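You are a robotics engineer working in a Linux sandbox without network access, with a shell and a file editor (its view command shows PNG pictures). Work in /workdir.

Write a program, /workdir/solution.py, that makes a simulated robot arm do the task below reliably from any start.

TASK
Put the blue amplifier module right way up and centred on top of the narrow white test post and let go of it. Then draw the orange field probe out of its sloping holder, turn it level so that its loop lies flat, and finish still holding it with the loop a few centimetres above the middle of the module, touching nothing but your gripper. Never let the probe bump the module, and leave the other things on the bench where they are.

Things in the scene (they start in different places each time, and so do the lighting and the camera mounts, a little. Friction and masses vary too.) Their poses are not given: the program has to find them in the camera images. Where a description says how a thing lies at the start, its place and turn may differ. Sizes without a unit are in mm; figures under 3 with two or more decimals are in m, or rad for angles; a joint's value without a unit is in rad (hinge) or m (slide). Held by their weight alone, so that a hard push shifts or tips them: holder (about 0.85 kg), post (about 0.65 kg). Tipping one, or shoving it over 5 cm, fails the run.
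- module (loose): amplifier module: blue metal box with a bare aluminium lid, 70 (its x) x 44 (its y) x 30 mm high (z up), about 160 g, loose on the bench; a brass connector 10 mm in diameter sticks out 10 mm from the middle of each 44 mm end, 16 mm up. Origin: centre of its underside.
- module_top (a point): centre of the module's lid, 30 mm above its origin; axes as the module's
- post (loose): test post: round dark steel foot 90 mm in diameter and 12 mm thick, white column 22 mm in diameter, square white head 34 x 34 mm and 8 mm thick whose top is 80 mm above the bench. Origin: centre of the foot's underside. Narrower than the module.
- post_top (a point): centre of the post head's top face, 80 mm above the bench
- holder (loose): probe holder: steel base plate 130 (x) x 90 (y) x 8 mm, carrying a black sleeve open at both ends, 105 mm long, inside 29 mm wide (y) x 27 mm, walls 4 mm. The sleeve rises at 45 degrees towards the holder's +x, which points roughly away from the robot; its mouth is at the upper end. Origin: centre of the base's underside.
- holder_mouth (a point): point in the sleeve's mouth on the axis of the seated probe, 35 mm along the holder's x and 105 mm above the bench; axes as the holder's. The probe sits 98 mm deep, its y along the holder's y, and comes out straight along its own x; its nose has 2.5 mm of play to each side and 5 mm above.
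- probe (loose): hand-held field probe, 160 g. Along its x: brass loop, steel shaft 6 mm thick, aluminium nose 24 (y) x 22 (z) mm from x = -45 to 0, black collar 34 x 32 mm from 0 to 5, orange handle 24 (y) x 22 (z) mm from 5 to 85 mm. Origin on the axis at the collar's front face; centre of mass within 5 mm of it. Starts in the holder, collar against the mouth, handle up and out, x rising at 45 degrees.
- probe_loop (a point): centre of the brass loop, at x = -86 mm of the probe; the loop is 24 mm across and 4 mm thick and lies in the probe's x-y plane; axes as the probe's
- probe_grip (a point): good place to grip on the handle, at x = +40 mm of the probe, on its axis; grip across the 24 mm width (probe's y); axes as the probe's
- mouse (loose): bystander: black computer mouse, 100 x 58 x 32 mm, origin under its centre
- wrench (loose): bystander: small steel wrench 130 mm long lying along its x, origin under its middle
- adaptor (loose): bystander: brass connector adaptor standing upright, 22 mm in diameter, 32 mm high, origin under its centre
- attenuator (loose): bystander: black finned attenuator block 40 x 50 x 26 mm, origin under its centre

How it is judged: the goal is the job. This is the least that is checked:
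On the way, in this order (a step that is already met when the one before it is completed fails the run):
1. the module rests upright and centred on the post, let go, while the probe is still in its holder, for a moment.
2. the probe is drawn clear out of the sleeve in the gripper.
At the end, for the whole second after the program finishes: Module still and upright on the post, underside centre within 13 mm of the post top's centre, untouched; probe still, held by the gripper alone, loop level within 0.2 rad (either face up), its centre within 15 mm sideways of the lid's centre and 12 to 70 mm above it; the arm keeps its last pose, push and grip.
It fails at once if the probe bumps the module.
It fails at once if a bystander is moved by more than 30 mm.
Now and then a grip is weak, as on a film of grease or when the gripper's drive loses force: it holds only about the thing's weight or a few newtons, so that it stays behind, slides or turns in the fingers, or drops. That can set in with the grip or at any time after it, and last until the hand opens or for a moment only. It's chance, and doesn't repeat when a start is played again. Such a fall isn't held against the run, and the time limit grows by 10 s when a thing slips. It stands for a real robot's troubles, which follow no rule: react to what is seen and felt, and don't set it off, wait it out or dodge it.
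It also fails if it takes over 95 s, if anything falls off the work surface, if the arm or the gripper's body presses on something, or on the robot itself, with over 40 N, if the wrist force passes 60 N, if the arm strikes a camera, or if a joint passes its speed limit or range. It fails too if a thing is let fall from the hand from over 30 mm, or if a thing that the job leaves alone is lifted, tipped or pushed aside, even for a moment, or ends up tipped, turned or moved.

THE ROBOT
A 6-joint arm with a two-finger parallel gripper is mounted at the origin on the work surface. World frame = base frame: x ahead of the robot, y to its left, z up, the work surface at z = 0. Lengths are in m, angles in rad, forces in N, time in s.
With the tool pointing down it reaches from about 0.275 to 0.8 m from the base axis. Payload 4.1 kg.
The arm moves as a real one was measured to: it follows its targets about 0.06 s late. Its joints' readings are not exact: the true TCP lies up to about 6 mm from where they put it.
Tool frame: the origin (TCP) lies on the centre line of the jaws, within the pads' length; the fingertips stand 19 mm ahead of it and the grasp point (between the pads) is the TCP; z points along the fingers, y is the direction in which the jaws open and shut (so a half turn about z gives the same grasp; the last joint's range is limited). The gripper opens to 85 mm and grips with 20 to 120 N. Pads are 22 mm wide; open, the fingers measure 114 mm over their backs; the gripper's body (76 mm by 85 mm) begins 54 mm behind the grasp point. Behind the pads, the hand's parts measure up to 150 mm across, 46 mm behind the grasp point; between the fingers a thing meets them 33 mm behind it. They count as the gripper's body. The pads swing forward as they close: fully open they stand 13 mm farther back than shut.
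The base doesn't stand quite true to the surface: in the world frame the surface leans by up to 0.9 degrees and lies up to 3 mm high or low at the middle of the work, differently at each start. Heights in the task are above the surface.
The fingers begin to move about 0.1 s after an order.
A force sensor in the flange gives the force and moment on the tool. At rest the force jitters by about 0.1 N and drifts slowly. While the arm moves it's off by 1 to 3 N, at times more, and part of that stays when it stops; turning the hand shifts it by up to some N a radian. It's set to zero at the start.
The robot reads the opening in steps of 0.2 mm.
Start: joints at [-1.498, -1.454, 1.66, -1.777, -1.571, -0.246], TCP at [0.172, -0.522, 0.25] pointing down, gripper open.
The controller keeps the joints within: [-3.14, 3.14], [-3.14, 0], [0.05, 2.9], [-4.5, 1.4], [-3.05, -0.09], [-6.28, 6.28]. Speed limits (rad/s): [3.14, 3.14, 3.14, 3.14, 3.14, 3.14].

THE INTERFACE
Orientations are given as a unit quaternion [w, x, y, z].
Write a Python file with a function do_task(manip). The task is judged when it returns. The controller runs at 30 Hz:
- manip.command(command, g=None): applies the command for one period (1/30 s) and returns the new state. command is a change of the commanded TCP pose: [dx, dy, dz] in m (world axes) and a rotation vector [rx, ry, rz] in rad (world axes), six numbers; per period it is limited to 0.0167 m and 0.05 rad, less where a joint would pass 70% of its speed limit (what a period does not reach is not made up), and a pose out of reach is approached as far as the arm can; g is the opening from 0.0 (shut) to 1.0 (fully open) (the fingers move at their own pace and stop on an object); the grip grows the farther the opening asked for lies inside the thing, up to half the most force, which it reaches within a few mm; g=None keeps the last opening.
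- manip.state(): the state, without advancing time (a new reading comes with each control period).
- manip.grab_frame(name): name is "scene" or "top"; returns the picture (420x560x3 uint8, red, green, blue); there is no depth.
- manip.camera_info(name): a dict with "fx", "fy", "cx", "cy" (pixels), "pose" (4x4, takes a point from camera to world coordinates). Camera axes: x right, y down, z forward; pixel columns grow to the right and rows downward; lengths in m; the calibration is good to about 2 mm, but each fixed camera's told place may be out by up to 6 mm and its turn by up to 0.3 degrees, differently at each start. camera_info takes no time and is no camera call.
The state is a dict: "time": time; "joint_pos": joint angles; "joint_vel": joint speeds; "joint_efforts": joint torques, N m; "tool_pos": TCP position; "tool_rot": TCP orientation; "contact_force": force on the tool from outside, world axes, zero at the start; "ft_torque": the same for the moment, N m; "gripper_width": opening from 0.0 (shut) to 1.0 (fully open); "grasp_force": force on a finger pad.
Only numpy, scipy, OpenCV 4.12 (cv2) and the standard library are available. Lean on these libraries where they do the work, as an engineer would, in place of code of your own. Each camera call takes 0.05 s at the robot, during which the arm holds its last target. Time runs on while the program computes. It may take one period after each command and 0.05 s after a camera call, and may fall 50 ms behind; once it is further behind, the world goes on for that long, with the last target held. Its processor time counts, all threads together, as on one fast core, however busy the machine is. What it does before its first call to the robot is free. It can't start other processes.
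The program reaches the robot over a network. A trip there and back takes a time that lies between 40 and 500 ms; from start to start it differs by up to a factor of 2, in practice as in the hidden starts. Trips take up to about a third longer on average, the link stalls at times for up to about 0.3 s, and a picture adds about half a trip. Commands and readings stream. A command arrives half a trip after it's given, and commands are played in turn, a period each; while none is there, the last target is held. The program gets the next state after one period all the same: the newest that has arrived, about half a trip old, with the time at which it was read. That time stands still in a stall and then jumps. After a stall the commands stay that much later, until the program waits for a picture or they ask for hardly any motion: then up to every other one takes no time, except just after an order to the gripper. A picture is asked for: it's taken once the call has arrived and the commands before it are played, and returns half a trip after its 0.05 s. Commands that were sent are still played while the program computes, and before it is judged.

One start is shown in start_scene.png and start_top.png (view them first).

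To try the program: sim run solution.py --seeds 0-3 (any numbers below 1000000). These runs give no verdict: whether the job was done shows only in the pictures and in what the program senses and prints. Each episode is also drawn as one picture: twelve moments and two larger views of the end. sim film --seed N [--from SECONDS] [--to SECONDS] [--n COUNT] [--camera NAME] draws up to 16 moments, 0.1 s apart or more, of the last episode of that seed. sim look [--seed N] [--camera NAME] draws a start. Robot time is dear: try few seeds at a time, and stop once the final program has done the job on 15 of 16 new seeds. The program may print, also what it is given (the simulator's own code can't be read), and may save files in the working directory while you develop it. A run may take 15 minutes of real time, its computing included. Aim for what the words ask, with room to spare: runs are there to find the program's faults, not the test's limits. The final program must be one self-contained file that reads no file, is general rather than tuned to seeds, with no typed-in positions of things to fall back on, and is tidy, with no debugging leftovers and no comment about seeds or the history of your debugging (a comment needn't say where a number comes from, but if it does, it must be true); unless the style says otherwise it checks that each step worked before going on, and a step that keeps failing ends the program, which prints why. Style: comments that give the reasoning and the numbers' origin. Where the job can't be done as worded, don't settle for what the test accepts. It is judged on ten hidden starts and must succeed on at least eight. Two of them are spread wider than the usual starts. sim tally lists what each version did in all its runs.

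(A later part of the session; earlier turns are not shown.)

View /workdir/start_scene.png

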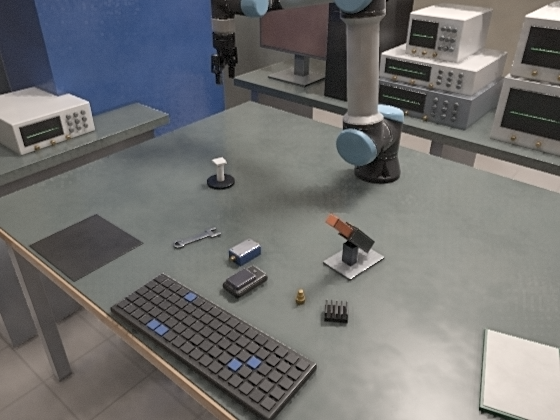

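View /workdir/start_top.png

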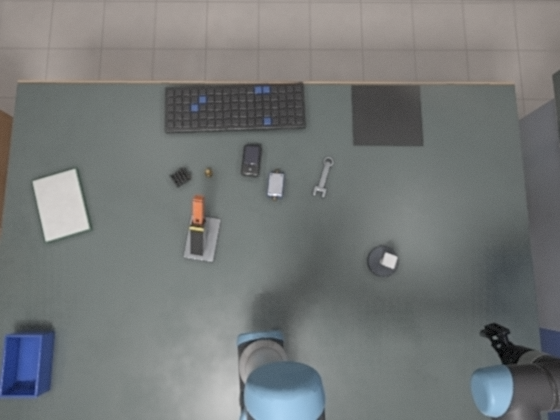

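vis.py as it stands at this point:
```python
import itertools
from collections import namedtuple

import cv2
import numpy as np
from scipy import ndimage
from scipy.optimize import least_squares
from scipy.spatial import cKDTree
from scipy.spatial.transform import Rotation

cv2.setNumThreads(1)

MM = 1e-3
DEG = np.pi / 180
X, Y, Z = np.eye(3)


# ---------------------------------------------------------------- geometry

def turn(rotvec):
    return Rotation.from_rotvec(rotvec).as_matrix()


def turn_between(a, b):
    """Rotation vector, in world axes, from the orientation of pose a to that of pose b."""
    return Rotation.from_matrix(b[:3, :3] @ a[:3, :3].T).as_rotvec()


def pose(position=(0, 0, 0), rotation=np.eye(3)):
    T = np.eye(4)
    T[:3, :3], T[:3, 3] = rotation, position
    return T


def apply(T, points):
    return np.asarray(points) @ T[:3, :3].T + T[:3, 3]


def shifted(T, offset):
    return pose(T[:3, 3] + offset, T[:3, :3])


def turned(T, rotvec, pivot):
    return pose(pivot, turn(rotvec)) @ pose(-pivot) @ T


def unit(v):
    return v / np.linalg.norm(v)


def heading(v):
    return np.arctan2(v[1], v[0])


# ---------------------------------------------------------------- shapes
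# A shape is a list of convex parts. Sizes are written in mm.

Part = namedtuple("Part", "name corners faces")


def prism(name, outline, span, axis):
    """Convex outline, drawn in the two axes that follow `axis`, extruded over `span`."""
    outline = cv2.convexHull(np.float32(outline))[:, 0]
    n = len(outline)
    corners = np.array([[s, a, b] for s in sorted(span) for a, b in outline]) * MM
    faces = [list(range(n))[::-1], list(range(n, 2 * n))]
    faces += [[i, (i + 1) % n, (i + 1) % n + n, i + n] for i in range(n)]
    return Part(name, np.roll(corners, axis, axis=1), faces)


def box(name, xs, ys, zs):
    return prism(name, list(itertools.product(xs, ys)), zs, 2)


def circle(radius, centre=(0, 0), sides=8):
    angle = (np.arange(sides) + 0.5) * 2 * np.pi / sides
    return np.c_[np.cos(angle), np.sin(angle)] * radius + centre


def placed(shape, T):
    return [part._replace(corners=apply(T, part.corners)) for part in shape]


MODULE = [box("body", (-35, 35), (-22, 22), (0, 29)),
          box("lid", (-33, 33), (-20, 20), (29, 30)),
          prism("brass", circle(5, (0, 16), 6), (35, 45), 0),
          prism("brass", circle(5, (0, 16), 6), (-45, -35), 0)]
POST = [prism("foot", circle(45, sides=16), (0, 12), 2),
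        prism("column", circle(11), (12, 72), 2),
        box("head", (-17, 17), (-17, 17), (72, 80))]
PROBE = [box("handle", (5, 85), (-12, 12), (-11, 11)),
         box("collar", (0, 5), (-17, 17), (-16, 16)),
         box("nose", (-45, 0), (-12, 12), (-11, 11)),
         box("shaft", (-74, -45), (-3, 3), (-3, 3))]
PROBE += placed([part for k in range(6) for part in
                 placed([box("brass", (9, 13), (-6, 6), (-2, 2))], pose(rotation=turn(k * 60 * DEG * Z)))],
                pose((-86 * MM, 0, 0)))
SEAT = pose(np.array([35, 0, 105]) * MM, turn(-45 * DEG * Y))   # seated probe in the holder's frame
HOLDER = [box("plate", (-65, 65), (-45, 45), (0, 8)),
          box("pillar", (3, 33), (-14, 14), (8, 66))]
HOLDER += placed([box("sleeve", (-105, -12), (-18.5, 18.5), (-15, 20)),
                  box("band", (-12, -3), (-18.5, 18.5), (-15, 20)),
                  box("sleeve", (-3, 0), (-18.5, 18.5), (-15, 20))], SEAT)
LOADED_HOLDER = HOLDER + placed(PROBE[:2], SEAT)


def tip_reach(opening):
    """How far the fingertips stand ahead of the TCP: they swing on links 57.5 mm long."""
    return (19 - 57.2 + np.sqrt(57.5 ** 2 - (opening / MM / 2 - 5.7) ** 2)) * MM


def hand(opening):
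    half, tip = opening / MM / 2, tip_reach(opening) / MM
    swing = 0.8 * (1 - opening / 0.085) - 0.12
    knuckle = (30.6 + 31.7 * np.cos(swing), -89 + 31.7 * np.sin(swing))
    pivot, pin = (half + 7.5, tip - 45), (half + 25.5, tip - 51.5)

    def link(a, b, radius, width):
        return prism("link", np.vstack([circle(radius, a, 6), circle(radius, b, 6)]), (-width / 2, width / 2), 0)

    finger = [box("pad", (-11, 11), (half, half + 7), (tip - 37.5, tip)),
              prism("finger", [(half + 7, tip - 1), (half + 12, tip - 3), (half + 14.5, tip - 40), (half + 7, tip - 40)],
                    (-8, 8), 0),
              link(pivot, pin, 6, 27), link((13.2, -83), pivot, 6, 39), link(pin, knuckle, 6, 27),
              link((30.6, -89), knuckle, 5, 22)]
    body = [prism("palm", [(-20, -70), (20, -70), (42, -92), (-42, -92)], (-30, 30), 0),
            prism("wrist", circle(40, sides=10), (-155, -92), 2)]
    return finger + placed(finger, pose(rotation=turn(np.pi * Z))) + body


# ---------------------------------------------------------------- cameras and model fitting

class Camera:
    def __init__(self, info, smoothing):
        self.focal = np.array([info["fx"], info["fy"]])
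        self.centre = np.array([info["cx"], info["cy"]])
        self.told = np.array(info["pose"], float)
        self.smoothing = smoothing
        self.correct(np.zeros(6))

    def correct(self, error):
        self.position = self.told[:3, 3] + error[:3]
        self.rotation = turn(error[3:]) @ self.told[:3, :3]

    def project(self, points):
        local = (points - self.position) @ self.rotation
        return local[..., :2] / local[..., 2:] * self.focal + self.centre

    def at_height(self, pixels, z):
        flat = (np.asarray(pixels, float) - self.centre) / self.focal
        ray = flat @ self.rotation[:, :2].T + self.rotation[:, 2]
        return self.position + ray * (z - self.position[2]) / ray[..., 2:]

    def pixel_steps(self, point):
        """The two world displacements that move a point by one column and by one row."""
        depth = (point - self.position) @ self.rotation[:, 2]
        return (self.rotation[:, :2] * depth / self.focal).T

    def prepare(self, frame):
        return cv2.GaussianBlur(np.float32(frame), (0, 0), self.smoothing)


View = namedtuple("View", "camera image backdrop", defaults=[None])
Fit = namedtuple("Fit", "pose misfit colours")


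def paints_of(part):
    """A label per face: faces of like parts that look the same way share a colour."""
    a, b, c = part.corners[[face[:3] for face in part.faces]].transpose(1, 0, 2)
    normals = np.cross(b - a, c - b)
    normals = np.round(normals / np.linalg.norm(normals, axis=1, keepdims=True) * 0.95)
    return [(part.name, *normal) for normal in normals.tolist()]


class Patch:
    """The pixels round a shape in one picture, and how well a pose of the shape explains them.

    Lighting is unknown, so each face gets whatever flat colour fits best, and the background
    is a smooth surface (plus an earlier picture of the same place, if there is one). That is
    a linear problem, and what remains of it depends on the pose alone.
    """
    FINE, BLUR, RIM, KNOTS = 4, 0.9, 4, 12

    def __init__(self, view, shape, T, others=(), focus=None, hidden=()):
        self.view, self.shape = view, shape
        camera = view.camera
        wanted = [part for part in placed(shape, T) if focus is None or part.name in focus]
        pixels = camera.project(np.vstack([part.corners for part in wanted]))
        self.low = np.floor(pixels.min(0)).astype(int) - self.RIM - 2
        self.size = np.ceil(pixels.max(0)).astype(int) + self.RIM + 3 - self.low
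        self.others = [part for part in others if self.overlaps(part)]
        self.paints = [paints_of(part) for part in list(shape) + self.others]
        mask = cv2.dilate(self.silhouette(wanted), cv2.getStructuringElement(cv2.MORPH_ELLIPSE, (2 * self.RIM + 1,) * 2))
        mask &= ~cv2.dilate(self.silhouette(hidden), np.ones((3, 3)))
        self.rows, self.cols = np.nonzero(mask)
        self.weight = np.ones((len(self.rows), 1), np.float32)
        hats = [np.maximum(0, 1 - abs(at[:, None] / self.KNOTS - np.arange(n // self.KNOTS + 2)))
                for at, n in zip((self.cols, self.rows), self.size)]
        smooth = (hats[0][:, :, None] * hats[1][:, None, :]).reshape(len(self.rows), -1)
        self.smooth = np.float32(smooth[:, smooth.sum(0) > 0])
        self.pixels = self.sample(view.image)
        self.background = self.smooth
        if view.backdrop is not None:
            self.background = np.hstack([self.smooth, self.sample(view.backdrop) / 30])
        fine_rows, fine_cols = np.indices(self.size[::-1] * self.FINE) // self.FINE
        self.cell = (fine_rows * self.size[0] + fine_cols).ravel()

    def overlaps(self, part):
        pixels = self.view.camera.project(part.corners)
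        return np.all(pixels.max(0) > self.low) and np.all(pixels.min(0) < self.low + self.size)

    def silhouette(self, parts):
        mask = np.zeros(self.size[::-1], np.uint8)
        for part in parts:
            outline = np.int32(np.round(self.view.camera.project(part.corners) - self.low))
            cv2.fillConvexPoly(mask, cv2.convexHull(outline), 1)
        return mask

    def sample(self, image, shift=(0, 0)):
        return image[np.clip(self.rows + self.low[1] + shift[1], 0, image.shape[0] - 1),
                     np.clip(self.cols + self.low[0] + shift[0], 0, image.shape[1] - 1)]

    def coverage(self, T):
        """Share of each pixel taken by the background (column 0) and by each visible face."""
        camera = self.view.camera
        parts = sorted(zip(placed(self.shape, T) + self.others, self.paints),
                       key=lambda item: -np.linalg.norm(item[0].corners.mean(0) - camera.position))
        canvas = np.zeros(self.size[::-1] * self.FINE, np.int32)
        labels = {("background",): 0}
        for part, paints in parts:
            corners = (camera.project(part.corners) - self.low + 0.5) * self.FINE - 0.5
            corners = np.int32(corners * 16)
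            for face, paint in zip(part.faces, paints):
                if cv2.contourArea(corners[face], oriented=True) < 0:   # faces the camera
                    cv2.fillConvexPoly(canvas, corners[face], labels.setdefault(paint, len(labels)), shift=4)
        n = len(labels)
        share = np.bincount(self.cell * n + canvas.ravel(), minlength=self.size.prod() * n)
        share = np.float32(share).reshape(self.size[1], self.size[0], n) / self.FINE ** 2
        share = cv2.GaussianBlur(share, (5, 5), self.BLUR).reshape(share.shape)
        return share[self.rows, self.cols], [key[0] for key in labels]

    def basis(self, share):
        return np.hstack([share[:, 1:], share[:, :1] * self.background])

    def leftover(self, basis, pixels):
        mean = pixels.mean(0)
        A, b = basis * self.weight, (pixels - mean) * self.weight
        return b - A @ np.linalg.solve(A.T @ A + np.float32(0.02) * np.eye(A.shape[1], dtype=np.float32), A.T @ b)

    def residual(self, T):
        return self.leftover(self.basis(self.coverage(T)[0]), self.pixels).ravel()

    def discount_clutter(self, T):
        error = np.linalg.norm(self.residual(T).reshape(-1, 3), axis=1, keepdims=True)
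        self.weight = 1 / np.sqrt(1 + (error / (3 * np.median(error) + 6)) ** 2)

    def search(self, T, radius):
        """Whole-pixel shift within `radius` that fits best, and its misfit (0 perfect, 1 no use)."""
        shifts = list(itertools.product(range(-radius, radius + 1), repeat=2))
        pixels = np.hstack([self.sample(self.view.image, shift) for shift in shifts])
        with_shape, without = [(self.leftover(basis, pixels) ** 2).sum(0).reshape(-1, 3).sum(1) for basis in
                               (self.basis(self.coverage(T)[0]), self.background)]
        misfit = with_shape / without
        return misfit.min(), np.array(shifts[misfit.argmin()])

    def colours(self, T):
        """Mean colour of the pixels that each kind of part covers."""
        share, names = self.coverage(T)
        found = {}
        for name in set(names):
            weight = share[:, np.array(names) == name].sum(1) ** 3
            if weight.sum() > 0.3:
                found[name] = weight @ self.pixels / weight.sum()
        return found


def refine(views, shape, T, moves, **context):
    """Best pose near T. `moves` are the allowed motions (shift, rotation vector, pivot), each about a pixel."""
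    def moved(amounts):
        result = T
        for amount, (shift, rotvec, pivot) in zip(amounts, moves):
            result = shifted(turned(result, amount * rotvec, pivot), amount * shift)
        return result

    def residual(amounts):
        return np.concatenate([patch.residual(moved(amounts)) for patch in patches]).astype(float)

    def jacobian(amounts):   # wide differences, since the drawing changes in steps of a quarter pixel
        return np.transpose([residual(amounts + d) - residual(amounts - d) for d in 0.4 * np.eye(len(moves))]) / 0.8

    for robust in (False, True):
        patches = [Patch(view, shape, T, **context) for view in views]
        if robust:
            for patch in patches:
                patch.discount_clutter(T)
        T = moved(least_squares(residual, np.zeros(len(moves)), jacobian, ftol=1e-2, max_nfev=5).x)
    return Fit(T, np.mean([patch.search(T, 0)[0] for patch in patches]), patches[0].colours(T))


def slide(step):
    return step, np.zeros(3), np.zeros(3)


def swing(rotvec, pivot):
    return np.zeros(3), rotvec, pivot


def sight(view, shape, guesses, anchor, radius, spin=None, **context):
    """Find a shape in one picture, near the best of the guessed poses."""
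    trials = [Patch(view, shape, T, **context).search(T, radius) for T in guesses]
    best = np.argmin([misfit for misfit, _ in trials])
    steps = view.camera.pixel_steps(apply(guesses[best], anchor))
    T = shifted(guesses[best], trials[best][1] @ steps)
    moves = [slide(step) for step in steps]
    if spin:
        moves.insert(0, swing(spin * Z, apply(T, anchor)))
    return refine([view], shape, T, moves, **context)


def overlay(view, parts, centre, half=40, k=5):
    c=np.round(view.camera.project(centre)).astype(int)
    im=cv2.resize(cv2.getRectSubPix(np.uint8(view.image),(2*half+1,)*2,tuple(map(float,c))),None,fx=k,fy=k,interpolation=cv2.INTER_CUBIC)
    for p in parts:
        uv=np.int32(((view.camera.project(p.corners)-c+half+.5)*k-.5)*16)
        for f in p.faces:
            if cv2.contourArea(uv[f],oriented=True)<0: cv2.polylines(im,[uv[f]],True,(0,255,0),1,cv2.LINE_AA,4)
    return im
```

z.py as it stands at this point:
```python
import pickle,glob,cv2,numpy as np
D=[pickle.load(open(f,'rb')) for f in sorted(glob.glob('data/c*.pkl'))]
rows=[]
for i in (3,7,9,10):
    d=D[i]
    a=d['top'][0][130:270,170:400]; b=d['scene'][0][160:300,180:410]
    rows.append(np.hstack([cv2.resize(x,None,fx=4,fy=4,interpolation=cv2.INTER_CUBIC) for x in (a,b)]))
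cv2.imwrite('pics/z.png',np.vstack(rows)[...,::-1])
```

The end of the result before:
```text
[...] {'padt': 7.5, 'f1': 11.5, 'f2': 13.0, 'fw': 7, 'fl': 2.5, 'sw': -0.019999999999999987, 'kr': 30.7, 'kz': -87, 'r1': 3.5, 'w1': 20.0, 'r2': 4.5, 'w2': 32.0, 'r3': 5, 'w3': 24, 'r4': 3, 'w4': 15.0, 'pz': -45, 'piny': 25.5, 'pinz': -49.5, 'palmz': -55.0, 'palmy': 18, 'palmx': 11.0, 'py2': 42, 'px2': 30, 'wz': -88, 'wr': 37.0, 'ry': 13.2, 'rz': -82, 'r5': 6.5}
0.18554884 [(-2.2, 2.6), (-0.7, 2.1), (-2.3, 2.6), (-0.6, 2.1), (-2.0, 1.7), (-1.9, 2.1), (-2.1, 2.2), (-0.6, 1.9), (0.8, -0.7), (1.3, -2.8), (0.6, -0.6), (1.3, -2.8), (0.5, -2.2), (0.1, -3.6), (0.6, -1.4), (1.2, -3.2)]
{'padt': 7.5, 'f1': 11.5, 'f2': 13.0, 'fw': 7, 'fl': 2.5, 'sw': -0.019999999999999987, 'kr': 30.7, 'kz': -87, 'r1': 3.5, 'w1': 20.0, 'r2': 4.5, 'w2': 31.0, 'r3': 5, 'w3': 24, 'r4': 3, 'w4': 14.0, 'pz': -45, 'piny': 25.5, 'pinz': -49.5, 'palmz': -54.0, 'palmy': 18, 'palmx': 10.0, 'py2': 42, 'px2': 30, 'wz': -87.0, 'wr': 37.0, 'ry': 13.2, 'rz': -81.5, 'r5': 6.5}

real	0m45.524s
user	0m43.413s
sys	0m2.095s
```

```bash
cd /workdir; python3 - <<'E'
s=open('vis.py').read()
a=s.index('def hand(opening)');b=s.index('# ---------------------------------------------------------------- cameras')
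s=s[:a]+'''def hand(opening):
    """The gripper's looks in the tool frame: a four-bar finger linkage, sizes fitted to pictures of it."""
    half, tip = opening / MM / 2, tip_reach(opening) / MM
    crank = 0.8 * (1 - opening / FULL_OPENING)
    knuckle = (30.6 + 30.7 * np.cos(crank), -87 + 30.7 * np.sin(crank))
    pivot, pin = (half + 7.5, tip - 45), (half + 25.5, tip - 49.5)

    def link(a, b, radius, width):
        ends = np.vstack([circle(radius, a, 6), circle(radius, b, 6)])
        return prism("link", ends, (-width / 2, width / 2), 0)

    back = [(half + 7.5, tip - 2.5), (half + 11.5, tip - 3.5), (half + 13, tip - 40), (half + 7.5, tip - 40)]
    finger = [box("pad", (-11, 11), (half, half + 7.5), (tip - 37.5, tip)), prism("link", back, (-7, 7), 0),
              link(pivot, pin, 3.5, 20), link((13.2, -81.5), pivot, 4.5, 31),
              link(pin, knuckle, 5.5, 24), link((30.6, -87), knuckle, 3, 14)]
    body = [prism("palm", [(-18, -54), (18, -54), (42, -87), (-42, -87)], (-10, 10), 0),
            prism("wrist", circle(37, sides=10), (-155, -87), 2)]
    return finger + placed(finger, pose(rotation=turn(np.pi * Z))) + body


'''+s[b:]
s=s.replace("X, Y, Z = np.eye(3)\n","X, Y, Z = np.eye(3)\nFULL_OPENING = 85 * MM\n")
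s=s.replace('def overlay','''# ---------------------------------------------------------------- finding things in the top picture

CELL = 2.5 * MM     # about one pixel of the top camera
GRID = np.stack(np.meshgrid(np.arange(0.05, 0.85, CELL), np.arange(-0.65, 0.65, CELL), indexing="ij"), -1)
REACHABLE = abs(np.linalg.norm(GRID, axis=-1) - 0.525) < 0.275
BENCH, BLUE, METAL, BRASS, DARK = (120, 130, 125), (50, 80, 140), (200, 200, 205), (190, 150, 80), (75, 78, 80)


class Failure(Exception):
    """A step that cannot be made to work."""


def plan_view(view, z):
    """The picture redrawn on GRID, true to scale for whatever is at height z."""
    pixels = view.camera.project(np.dstack([GRID, np.full(GRID.shape[:2], z)]))
    return cv2.remap(view.image, np.float32(pixels), None, cv2.INTER_LINEAR, borderMode=cv2.BORDER_REPLICATE)


def matches(view, z, layers, yaws, count):
    """Best places (x, y, yaw) for a flat pattern of (outline in mm, colour) layers at height z."""
    opponent = np.float32([[1, 1, 1], [-3, 0, 3]])   # brightness and blueness
    image = cv2.transform(plan_view(view, z), opponent)
    radius = int(max(np.abs(outline).max() for outline, _ in layers) * MM / CELL) + 2
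    scores = []
    for yaw in yaws:
        pattern = np.full((2 * radius + 1, 2 * radius + 1, 3), BENCH, np.uint8)
        for outline, colour in layers:
            cells = outline @ turn(yaw * Z)[:2, :2].T * MM / CELL + radius
            cv2.fillConvexPoly(pattern, np.int32(cells[:, ::-1] * 16), colour, cv2.LINE_AA, 4)
        pattern = cv2.transform(cv2.GaussianBlur(np.float32(pattern), (0, 0), 0.8), opponent)
        scores.append(np.pad(cv2.matchTemplate(image, pattern, cv2.TM_CCOEFF_NORMED), radius))
    best = np.max(scores, 0) * REACHABLE
    peaks = np.argwhere((best == ndimage.maximum_filter(best, 15)) & (best > 0.4))
    peaks = sorted(map(tuple, peaks), key=lambda peak: -best[peak])[:count]
    return [(*GRID[peak], yaws[np.argmax([score[peak] for score in scores])]) for peak in peaks]


def rectangle(x, y):
    return np.array([(-x, -y), (x, -y), (x, y), (-x, y)], float)


def orange_spots(view):
    """Pixels (column, row) of each orange blob in a picture, largest first."""
    red, green, blue = cv2.split(view.image)
    labels, count = ndimage.label((red > 1.3 * green) & (red > 1.6 * blue) & (red > 70))
    blobs = [np.transpose(where[::-1]) for where in ndimage.value_indices(labels, ignore_value=0).values()]
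    return sorted((blob for blob in blobs if len(blob) >= 25), key=len, reverse=True)


def blob_ends(blob):
    centre = blob.mean(0)
    _, spread, axes = np.linalg.svd(blob - centre, full_matrices=False)
    return centre + np.outer([-1, 1], axes[0] * spread[0] * np.sqrt(3 / len(blob)))


def in_reach(point):
    return point[0] > 0 and 0.25 < np.hypot(*point[:2]) < 0.8


# The point of each thing whose place in a picture is measured, in the thing's frame.
MODULE_MARK, POST_MARK, HOLDER_MARK = 22 * MM * Z, 55 * MM * Z, apply(SEAT, 10 * MM * X)


def find_holder(top):
    for blob in orange_spots(top):
        near, far = sorted(blob_ends(blob), key=lambda end: np.linalg.norm(top.camera.at_height(end, 0.14)[:2]))
        ends = apply(SEAT, np.array([[5, 0, 11], [85, 0, 5]]) * MM)
        low, high = top.camera.at_height(near, ends[0, 2]), top.camera.at_height(far, ends[1, 2])
        if not in_reach(low):
            continue
        turns = [turn((heading(high - low) + extra * DEG) * Z) for extra in (-8, 0, 8)]
        guesses = [pose((low + high) / 2 - R @ ends.mean(0), R) for R in turns]
        fit = sight(top, LOADED_HOLDER, guesses, HOLDER_MARK, 3, 0.03)
        print('holder',fit.misfit)
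        if fit.misfit < 0.5:
            return fit
    raise Failure("the probe and its holder are not to be seen")


def find_post(top):
    fits = []
    layers = [(circle(38, sides=16), DARK), (rectangle(17, 17), METAL)]
    for x, y, yaw in matches(top, 80 * MM, layers, np.arange(0, 90, 15) * DEG, 3):
        fit = sight(top, POST, [pose((x, y, 0), turn(yaw * Z))], POST_MARK, 2, 0.12)
        print('post',round(fit.misfit,2),round(fit.colours["head"].mean() / fit.colours["foot"].mean(),2))
        if fit.colours["head"].mean() > 1.25 * fit.colours["foot"].mean():
            fits.append(fit)
    if not fits:
        raise Failure("the post is not to be seen")
    return min(fits, key=lambda fit: fit.misfit)


def find_module(top, others):
    fits = []
    layers = [(rectangle(45, 5), BRASS), (rectangle(37, 24), BLUE), (rectangle(31, 18), METAL)]
    for x, y, yaw in matches(top, 30 * MM, layers, np.arange(0, 180, 12) * DEG, 3):
        fit = sight(top, MODULE, [pose((x, y, 0), turn(yaw * Z))], MODULE_MARK, 2, 0.08, others=others)
        print('module',round(fit.misfit,2),{k:v.round().tolist() for k,v in fit.colours.items() if k in('lid','body','brass')})
        fits.append(fit)
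    return min(fits, key=lambda fit: fit.misfit)


def overlay''')
open('vis.py','w').write(s)
E
cat > t3.py <<'E'
from vis import *
import pickle,glob,time
out=[];R=[]
for f in sorted(glob.glob('data/c*')):
    d=pickle.load(open(f,'rb'));t=time.time()
    top,sc=[View(c,c.prepare(d[n][0])) for n,c in ((n,Camera(d[n+'_info'],s)) for n,s in(('top',.4),('scene',.75)))]
    h=find_holder(top);p=find_post(top);m=find_module(top,[])
    h2=sight(sc,LOADED_HOLDER,[h.pose],HOLDER_MARK,8,.03)
    o=placed(LOADED_HOLDER,h2.pose)
    p2=sight(sc,POST,[p.pose],POST_MARK,8,hidden=o)
    m2=sight(sc,MODULE,[m.pose],MODULE_MARK,8,hidden=o)
    print('##',f,[(sc.camera.project(apply(b.pose,k))-sc.camera.project(apply(a.pose,k))).round(1).tolist()+[round(float(b.misfit),2)] for a,b,k in((h,h2,HOLDER_MARK),(p,p2,POST_MARK),(m,m2,MODULE_MARK))],(turn_between(h.pose,h2.pose)[2]/DEG).round(1),round(time.time()-t,1))
    out.append(np.hstack([overlay(v,placed(S,F.pose),apply(F.pose,k),38,4) for v,FF in((top,(h,p,m)),(sc,(h2,p2,m2))) for F,S,k in zip(FF,(LOADED_HOLDER,POST,MODULE),(np.array([.02,0,.08]),POST_MARK,MODULE_MARK))]))
    R.append((top,sc,h,p,m,h2,p2,m2))
pickle.dump(R,open('fits.pkl','wb'))
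cv2.imwrite('pics/z.png',np.vstack([out[i] for i in(3,7,9,10,13,15)])[...,::-1])
E
OMP_NUM_THREADS=1 python3 t3.py > o.txt; grep '##' o.txt; grep -v '##' o.txt | head -120
```

View /workdir/pics/z.png

```text
## data/c00_1059.pkl [[3.4, 2.0, 0.28], [1.0, 1.8, 0.06], [1.1, 2.4, 0.13]] 0.9 4.4
holder 0.40270695
post 0.03 2.78
post 0.38 1.6
post 0.28 1.54
module 0.03 {'body': [119.0, 123.0, 128.0], 'lid': [203.0, 204.0, 206.0], 'brass': [128.0, 123.0, 114.0]}
module 0.43 {'body': [122.0, 123.0, 121.0], 'lid': [160.0, 162.0, 158.0], 'brass': [89.0, 91.0, 90.0]}
module 0.48 {'body': [119.0, 120.0, 120.0], 'lid': [182.0, 178.0, 182.0], 'brass': [136.0, 135.0, 137.0]}
holder 0.5328126
Traceback (most recent call last):
  File "/workdir/t3.py", line 7, in <module>
    h=find_holder(top);p=find_post(top);m=find_module(top,[])
  File "/workdir/vis.py", line 398, in find_holder
    raise Failure("the probe and its holder are not to be seen")
vis.Failure: the probe and its holder are not to be seen
```

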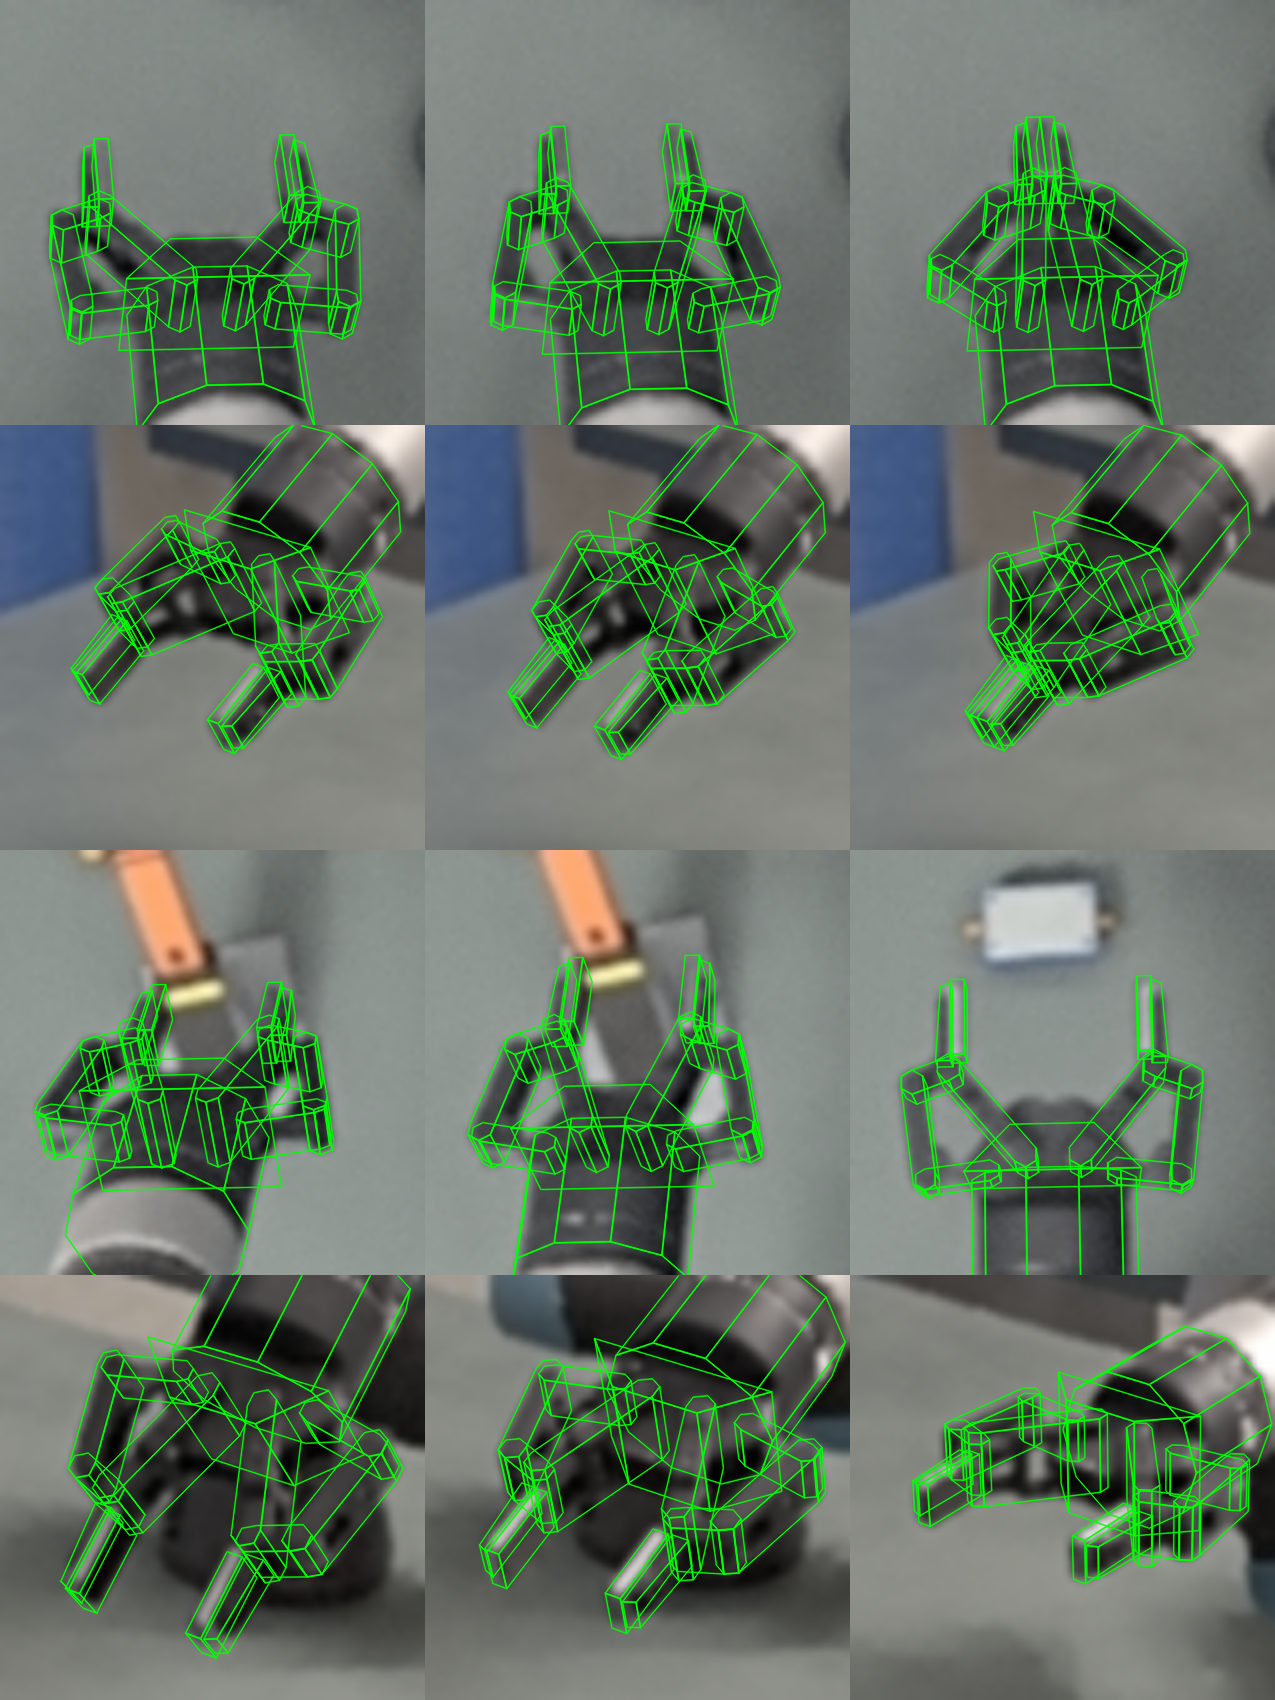

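```bash
cd /workdir; sed -i 's/if fit.misfit < 0.5:/if fit.misfit < 0.9:/' vis.py; OMP_NUM_THREADS=1 python3 -m cProfile -s tottime t3.py > o.txt; grep '##' o.txt; grep -A16 tottime o.txt; grep -E '^(post|holder)' o.txt | tr '\n' ';'; grep ^module o.txt | cut -c1-12 | tr '\n' ';'
```

View /workdir/pics/z.png

```text
## data/c00_1059.pkl [[3.4, 2.0, 0.28], [1.0, 1.8, 0.06], [1.1, 2.4, 0.13]] 0.9 3.6
## data/c01_1060.pkl [[6.6, 0.5, 0.23], [3.6, 2.0, 0.06], [2.7, 0.5, 0.04]] 3.0 3.3
## data/c02_1055.pkl [[-4.2, 2.0, 0.32], [-3.5, 1.8, 0.07], [-4.6, 2.1, 0.07]] -0.9 3.3
## data/c03_1058.pkl [[2.5, -5.6, 0.26], [2.5, -2.5, 0.07], [2.2, -3.8, 0.09]] 1.1 3.7
## data/c04_1723.pkl [[3.4, -2.3, 0.26], [2.5, 0.4, 0.04], [2.6, -0.6, 0.1]] -2.4 3.7
## data/c05_1720.pkl [[-0.4, -2.3, 0.27], [-2.0, 0.0, 0.05], [-2.3, 0.1, 0.13]] -0.9 3.4
## data/c06_1721.pkl [[-0.3, 0.4, 0.13], [-1.2, 0.6, 0.06], [-0.6, 0.7, 0.02]] -0.2 3.1
## data/c07_1719.pkl [[0.8, -1.4, 0.22], [-0.6, -1.6, 0.11], [-0.2, -2.0, 0.03]] 0.1 3.3
## data/c08_2362.pkl [[3.7, -2.5, 0.62], [2.6, -0.0, 0.05], [2.0, 0.0, 0.16]] 2.2 3.6
## data/c09_2359.pkl [[0.7, 1.1, 0.32], [0.1, 1.3, 0.06], [-0.2, 1.1, 0.03]] -0.1 3.6
## data/c10_2365.pkl [[2.1, 0.0, 0.28], [1.2, 0.8, 0.06], [1.5, 1.5, 0.07]] 1.1 4.1
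## data/c11_2368.pkl [[-2.1, 2.0, 0.19], [-2.0, 0.7, 0.09], [-2.5, 1.0, 0.02]] -0.5 4.1
## data/c12_2957.pkl [[-1.1, 2.3, 0.2], [-0.2, 0.3, 0.12], [-0.6, 0.9, 0.06]] -0.2 3.6
## data/c13_3002.pkl [[2.0, -2.6, 0.24], [2.0, -1.0, 0.06], [1.2, -1.0, 0.05]] -1.5 3.9
## data/c14_3005.pkl [[-1.6, 1.4, 0.31], [-0.3, 1.7, 0.05], [-0.7, 1.5, 0.07]] 0.6 3.6
## data/c15_3008.pkl [[0.1, -0.1, 0.32], [1.3, 2.6, 0.09], [0.1, 2.2, 0.07]] -0.5 4.2
## data/c16_3514.pkl [[3.2, 4.2, 0.34], [1.9, 2.5, 0.26], [2.1, 3.8, 0.08]] -0.2 3.7
## data/c17_3642.pkl [[-3.0, -0.2, 0.28], [-4.6, 2.0, 0.05], [-5.0, 1.4, 0.04]] -1.3 3.6
## data/c18_3645.pkl [[1.0, 1.0, 0.19], [1.1, 2.3, 0.09], [1.0, 1.2, 0.11]] -1.1 4.0
## data/c19_3649.pkl [[1.4, -3.0, 0.4], [0.6, -0.9, 0.11], [0.8, -1.5, 0.04]] -0.8 4.4
## data/c20_4034.pkl [[0.8, 1.0, 0.25], [2.0, -1.0, 0.07], [1.3, 0.2, 0.04]] -1.5 3.4
## data/c21_4287.pkl [[4.2, -0.1, 0.26], [3.1, 0.4, 0.04], [2.8, 0.9, 0.17]] -0.7 3.5
## data/c22_4283.pkl [[-1.0, -3.4, 0.24], [0.9, -2.9, 0.07], [-0.1, -2.2, 0.16]] -0.6 3.8
## data/c23_4334.pkl [[5.6, -0.2, 0.43], [4.2, -0.3, 0.08], [4.0, 0.4, 0.06]] -0.4 4.4
   ncalls  tottime  percall  cumtime  percall filename:lineno(function)
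      504   48.966    0.097   48.966    0.097 {matchTemplate}
    10209   10.852    0.001   13.269    0.001 vis.py:247(leftover)
     9923    7.287    0.001   12.985    0.001 vis.py:225(coverage)
        1    5.913    5.913    5.914    5.914 {built-in method _pickle.dump}
    10233    1.985    0.000    2.087    0.000 shape_base.py:295(hstack)
    28886    1.497    0.000    2.283    0.000 vis.py:221(sample)
    87551    1.309    0.000    1.309    0.000 {method 'reduce' of 'numpy.ufunc' objects}
    10475    1.258    0.000    1.258    0.000 {GaussianBlur}
    48469    1.174    0.000    1.174    0.000 vis.py:147(project)
    10209    1.031    0.000    1.406    0.000 _linalg.py:382(solve)
   165243    0.916    0.000    0.916    0.000 {fillConvexPoly}
      762    0.842    0.001    2.153    0.003 vis.py:186(__init__)
     9685    0.791    0.000    1.676    0.000 vis.py:244(basis)
    28404    0.619    0.000    0.619    0.000 vis.py:21(turn)
   336202    0.553    0.000    0.553    0.000 {contourArea}
    53434    0.481    0.000    1.493    0.000 _methods.py:117(_mean)
holder 0.40270695;post 0.03 2.78;post 0.38 1.6;post 0.28 1.54;holder 0.5328126;post 0.02 2.92;post 0.27 1.89;post 0.55 1.41;holder 0.28745282;post 0.04 2.12;post 0.45 1.44;post 0.44 1.15;holder 0.2803908;post 0.04 2.12;post 0.42 1.48;post 0.51 1.47;holder 0.3289248;post 0.03 2.81;post 0.44 1.63;post 0.53 1.34;holder 0.46215737;post 0.03 2.61;post 0.31 1.58;post 0.41 1.44;holder 0.14045244;post 0.04 2.07;post 0.63 1.5;post 0.44 1.2;holder 0.10914464;post 0.05 2.11;post 0.43 1.57;post 0.48 1.58;holder 0.38100284;post 0.02 2.2;post 0.43 1.95;post 0.49 1.44;holder 0.07843431;post 0.02 2.84;post 0.41 1.91;post 0.47 1.28;holder 0.29123744;post 0.08 1.98;post 0.25 1.53;post 0.5 1.32;holder 0.13004336;post 0.03 2.39;post 0.47 1.55;post 0.48 1.36;holder 0.118884005;post 0.06 2.33;post 0.4 1.5;post 0.47 1.62;holder 0.27200845;post 0.02 2.28;post 0.52 1.49;post 0.47 1.91;holder 0.18708228;post 0.06 2.62;post 0.56 1.81;post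 0.58 1.32;holder 0.1145253;post 0.09 1.83;post 0.35 1.7;post 0.39 1.53;holder 0.1478005;post 0.05 2.39;post 0.41 1.6;post 0.47 1.5;holder 0.42619565;post 0.03 2.42;post 0.46 1.5;post 0.51 1.52;holder 0.08893986;post 0.04 2.22;post 0.42 1.8;post 0.38 1.33;holder 0.17790231;post 0.12 1.89;post 0.44 1.71;post 0.39 1.64;holder 0.13805982;post 0.03 2.37;post 0.53 1.61;post 0.41 1.26;holder 0.123068355;post 0.03 2.41;post 0.36 1.57;post 0.55 1.43;holder 0.37447026;post 0.08 2.18;post 0.34 1.49;post 0.32 1.46;holder 0.15712446;post 0.11 1.87;post 0.47 1.63;post 0.28 1.51;module 0.03 ;module 0.43 ;module 0.48 ;module 0.05 ;module 0.37 ;module 0.8 {;module 0.05 ;module 0.28 ;module 0.04 ;module 0.41 ;module 0.96 ;module 0.04 ;module 0.33 ;module 0.56 ;module 0.04 ;module 0.58 ;module 0.94 ;module 0.04 ;module 0.32 ;module 0.58 ;module 0.04 ;module 0.64 ;module 0.34 ;module 0.07 ;module 0.41 ;module 0.74 ;module 0.03 ;module 0.36 ;module 0.4 {;module 0.06 ;module 0.49 ;module 0.95 ;module 0.04 ;module 0.34 ;module 0.47 ;module 0.04 ;module 0.3 {;module 0.47 ;module 0.04 ;module 0.46 ;module 0.67 ;module 0.05 ;module 0.45 ;module 0.36 ;module 0.04 ;module 0.35 ;module 0.35 ;module 0.04 ;module 0.67 ;module 0.35 ;module 0.04 ;module 0.39 ;module 0.59 ;module 0.03 ;module 0.36 ;module 0.02 ;module 0.5 {;module 0.77 ;module 0.03 ;module 0.25 ;module 0.75 ;module 0.05 ;module 0.47 ;module 0.28 ;module 0.04 ;module 0.48 ;module 0.56 ;module 0.04 ;module 0.61 ;module 0.39 ;
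```

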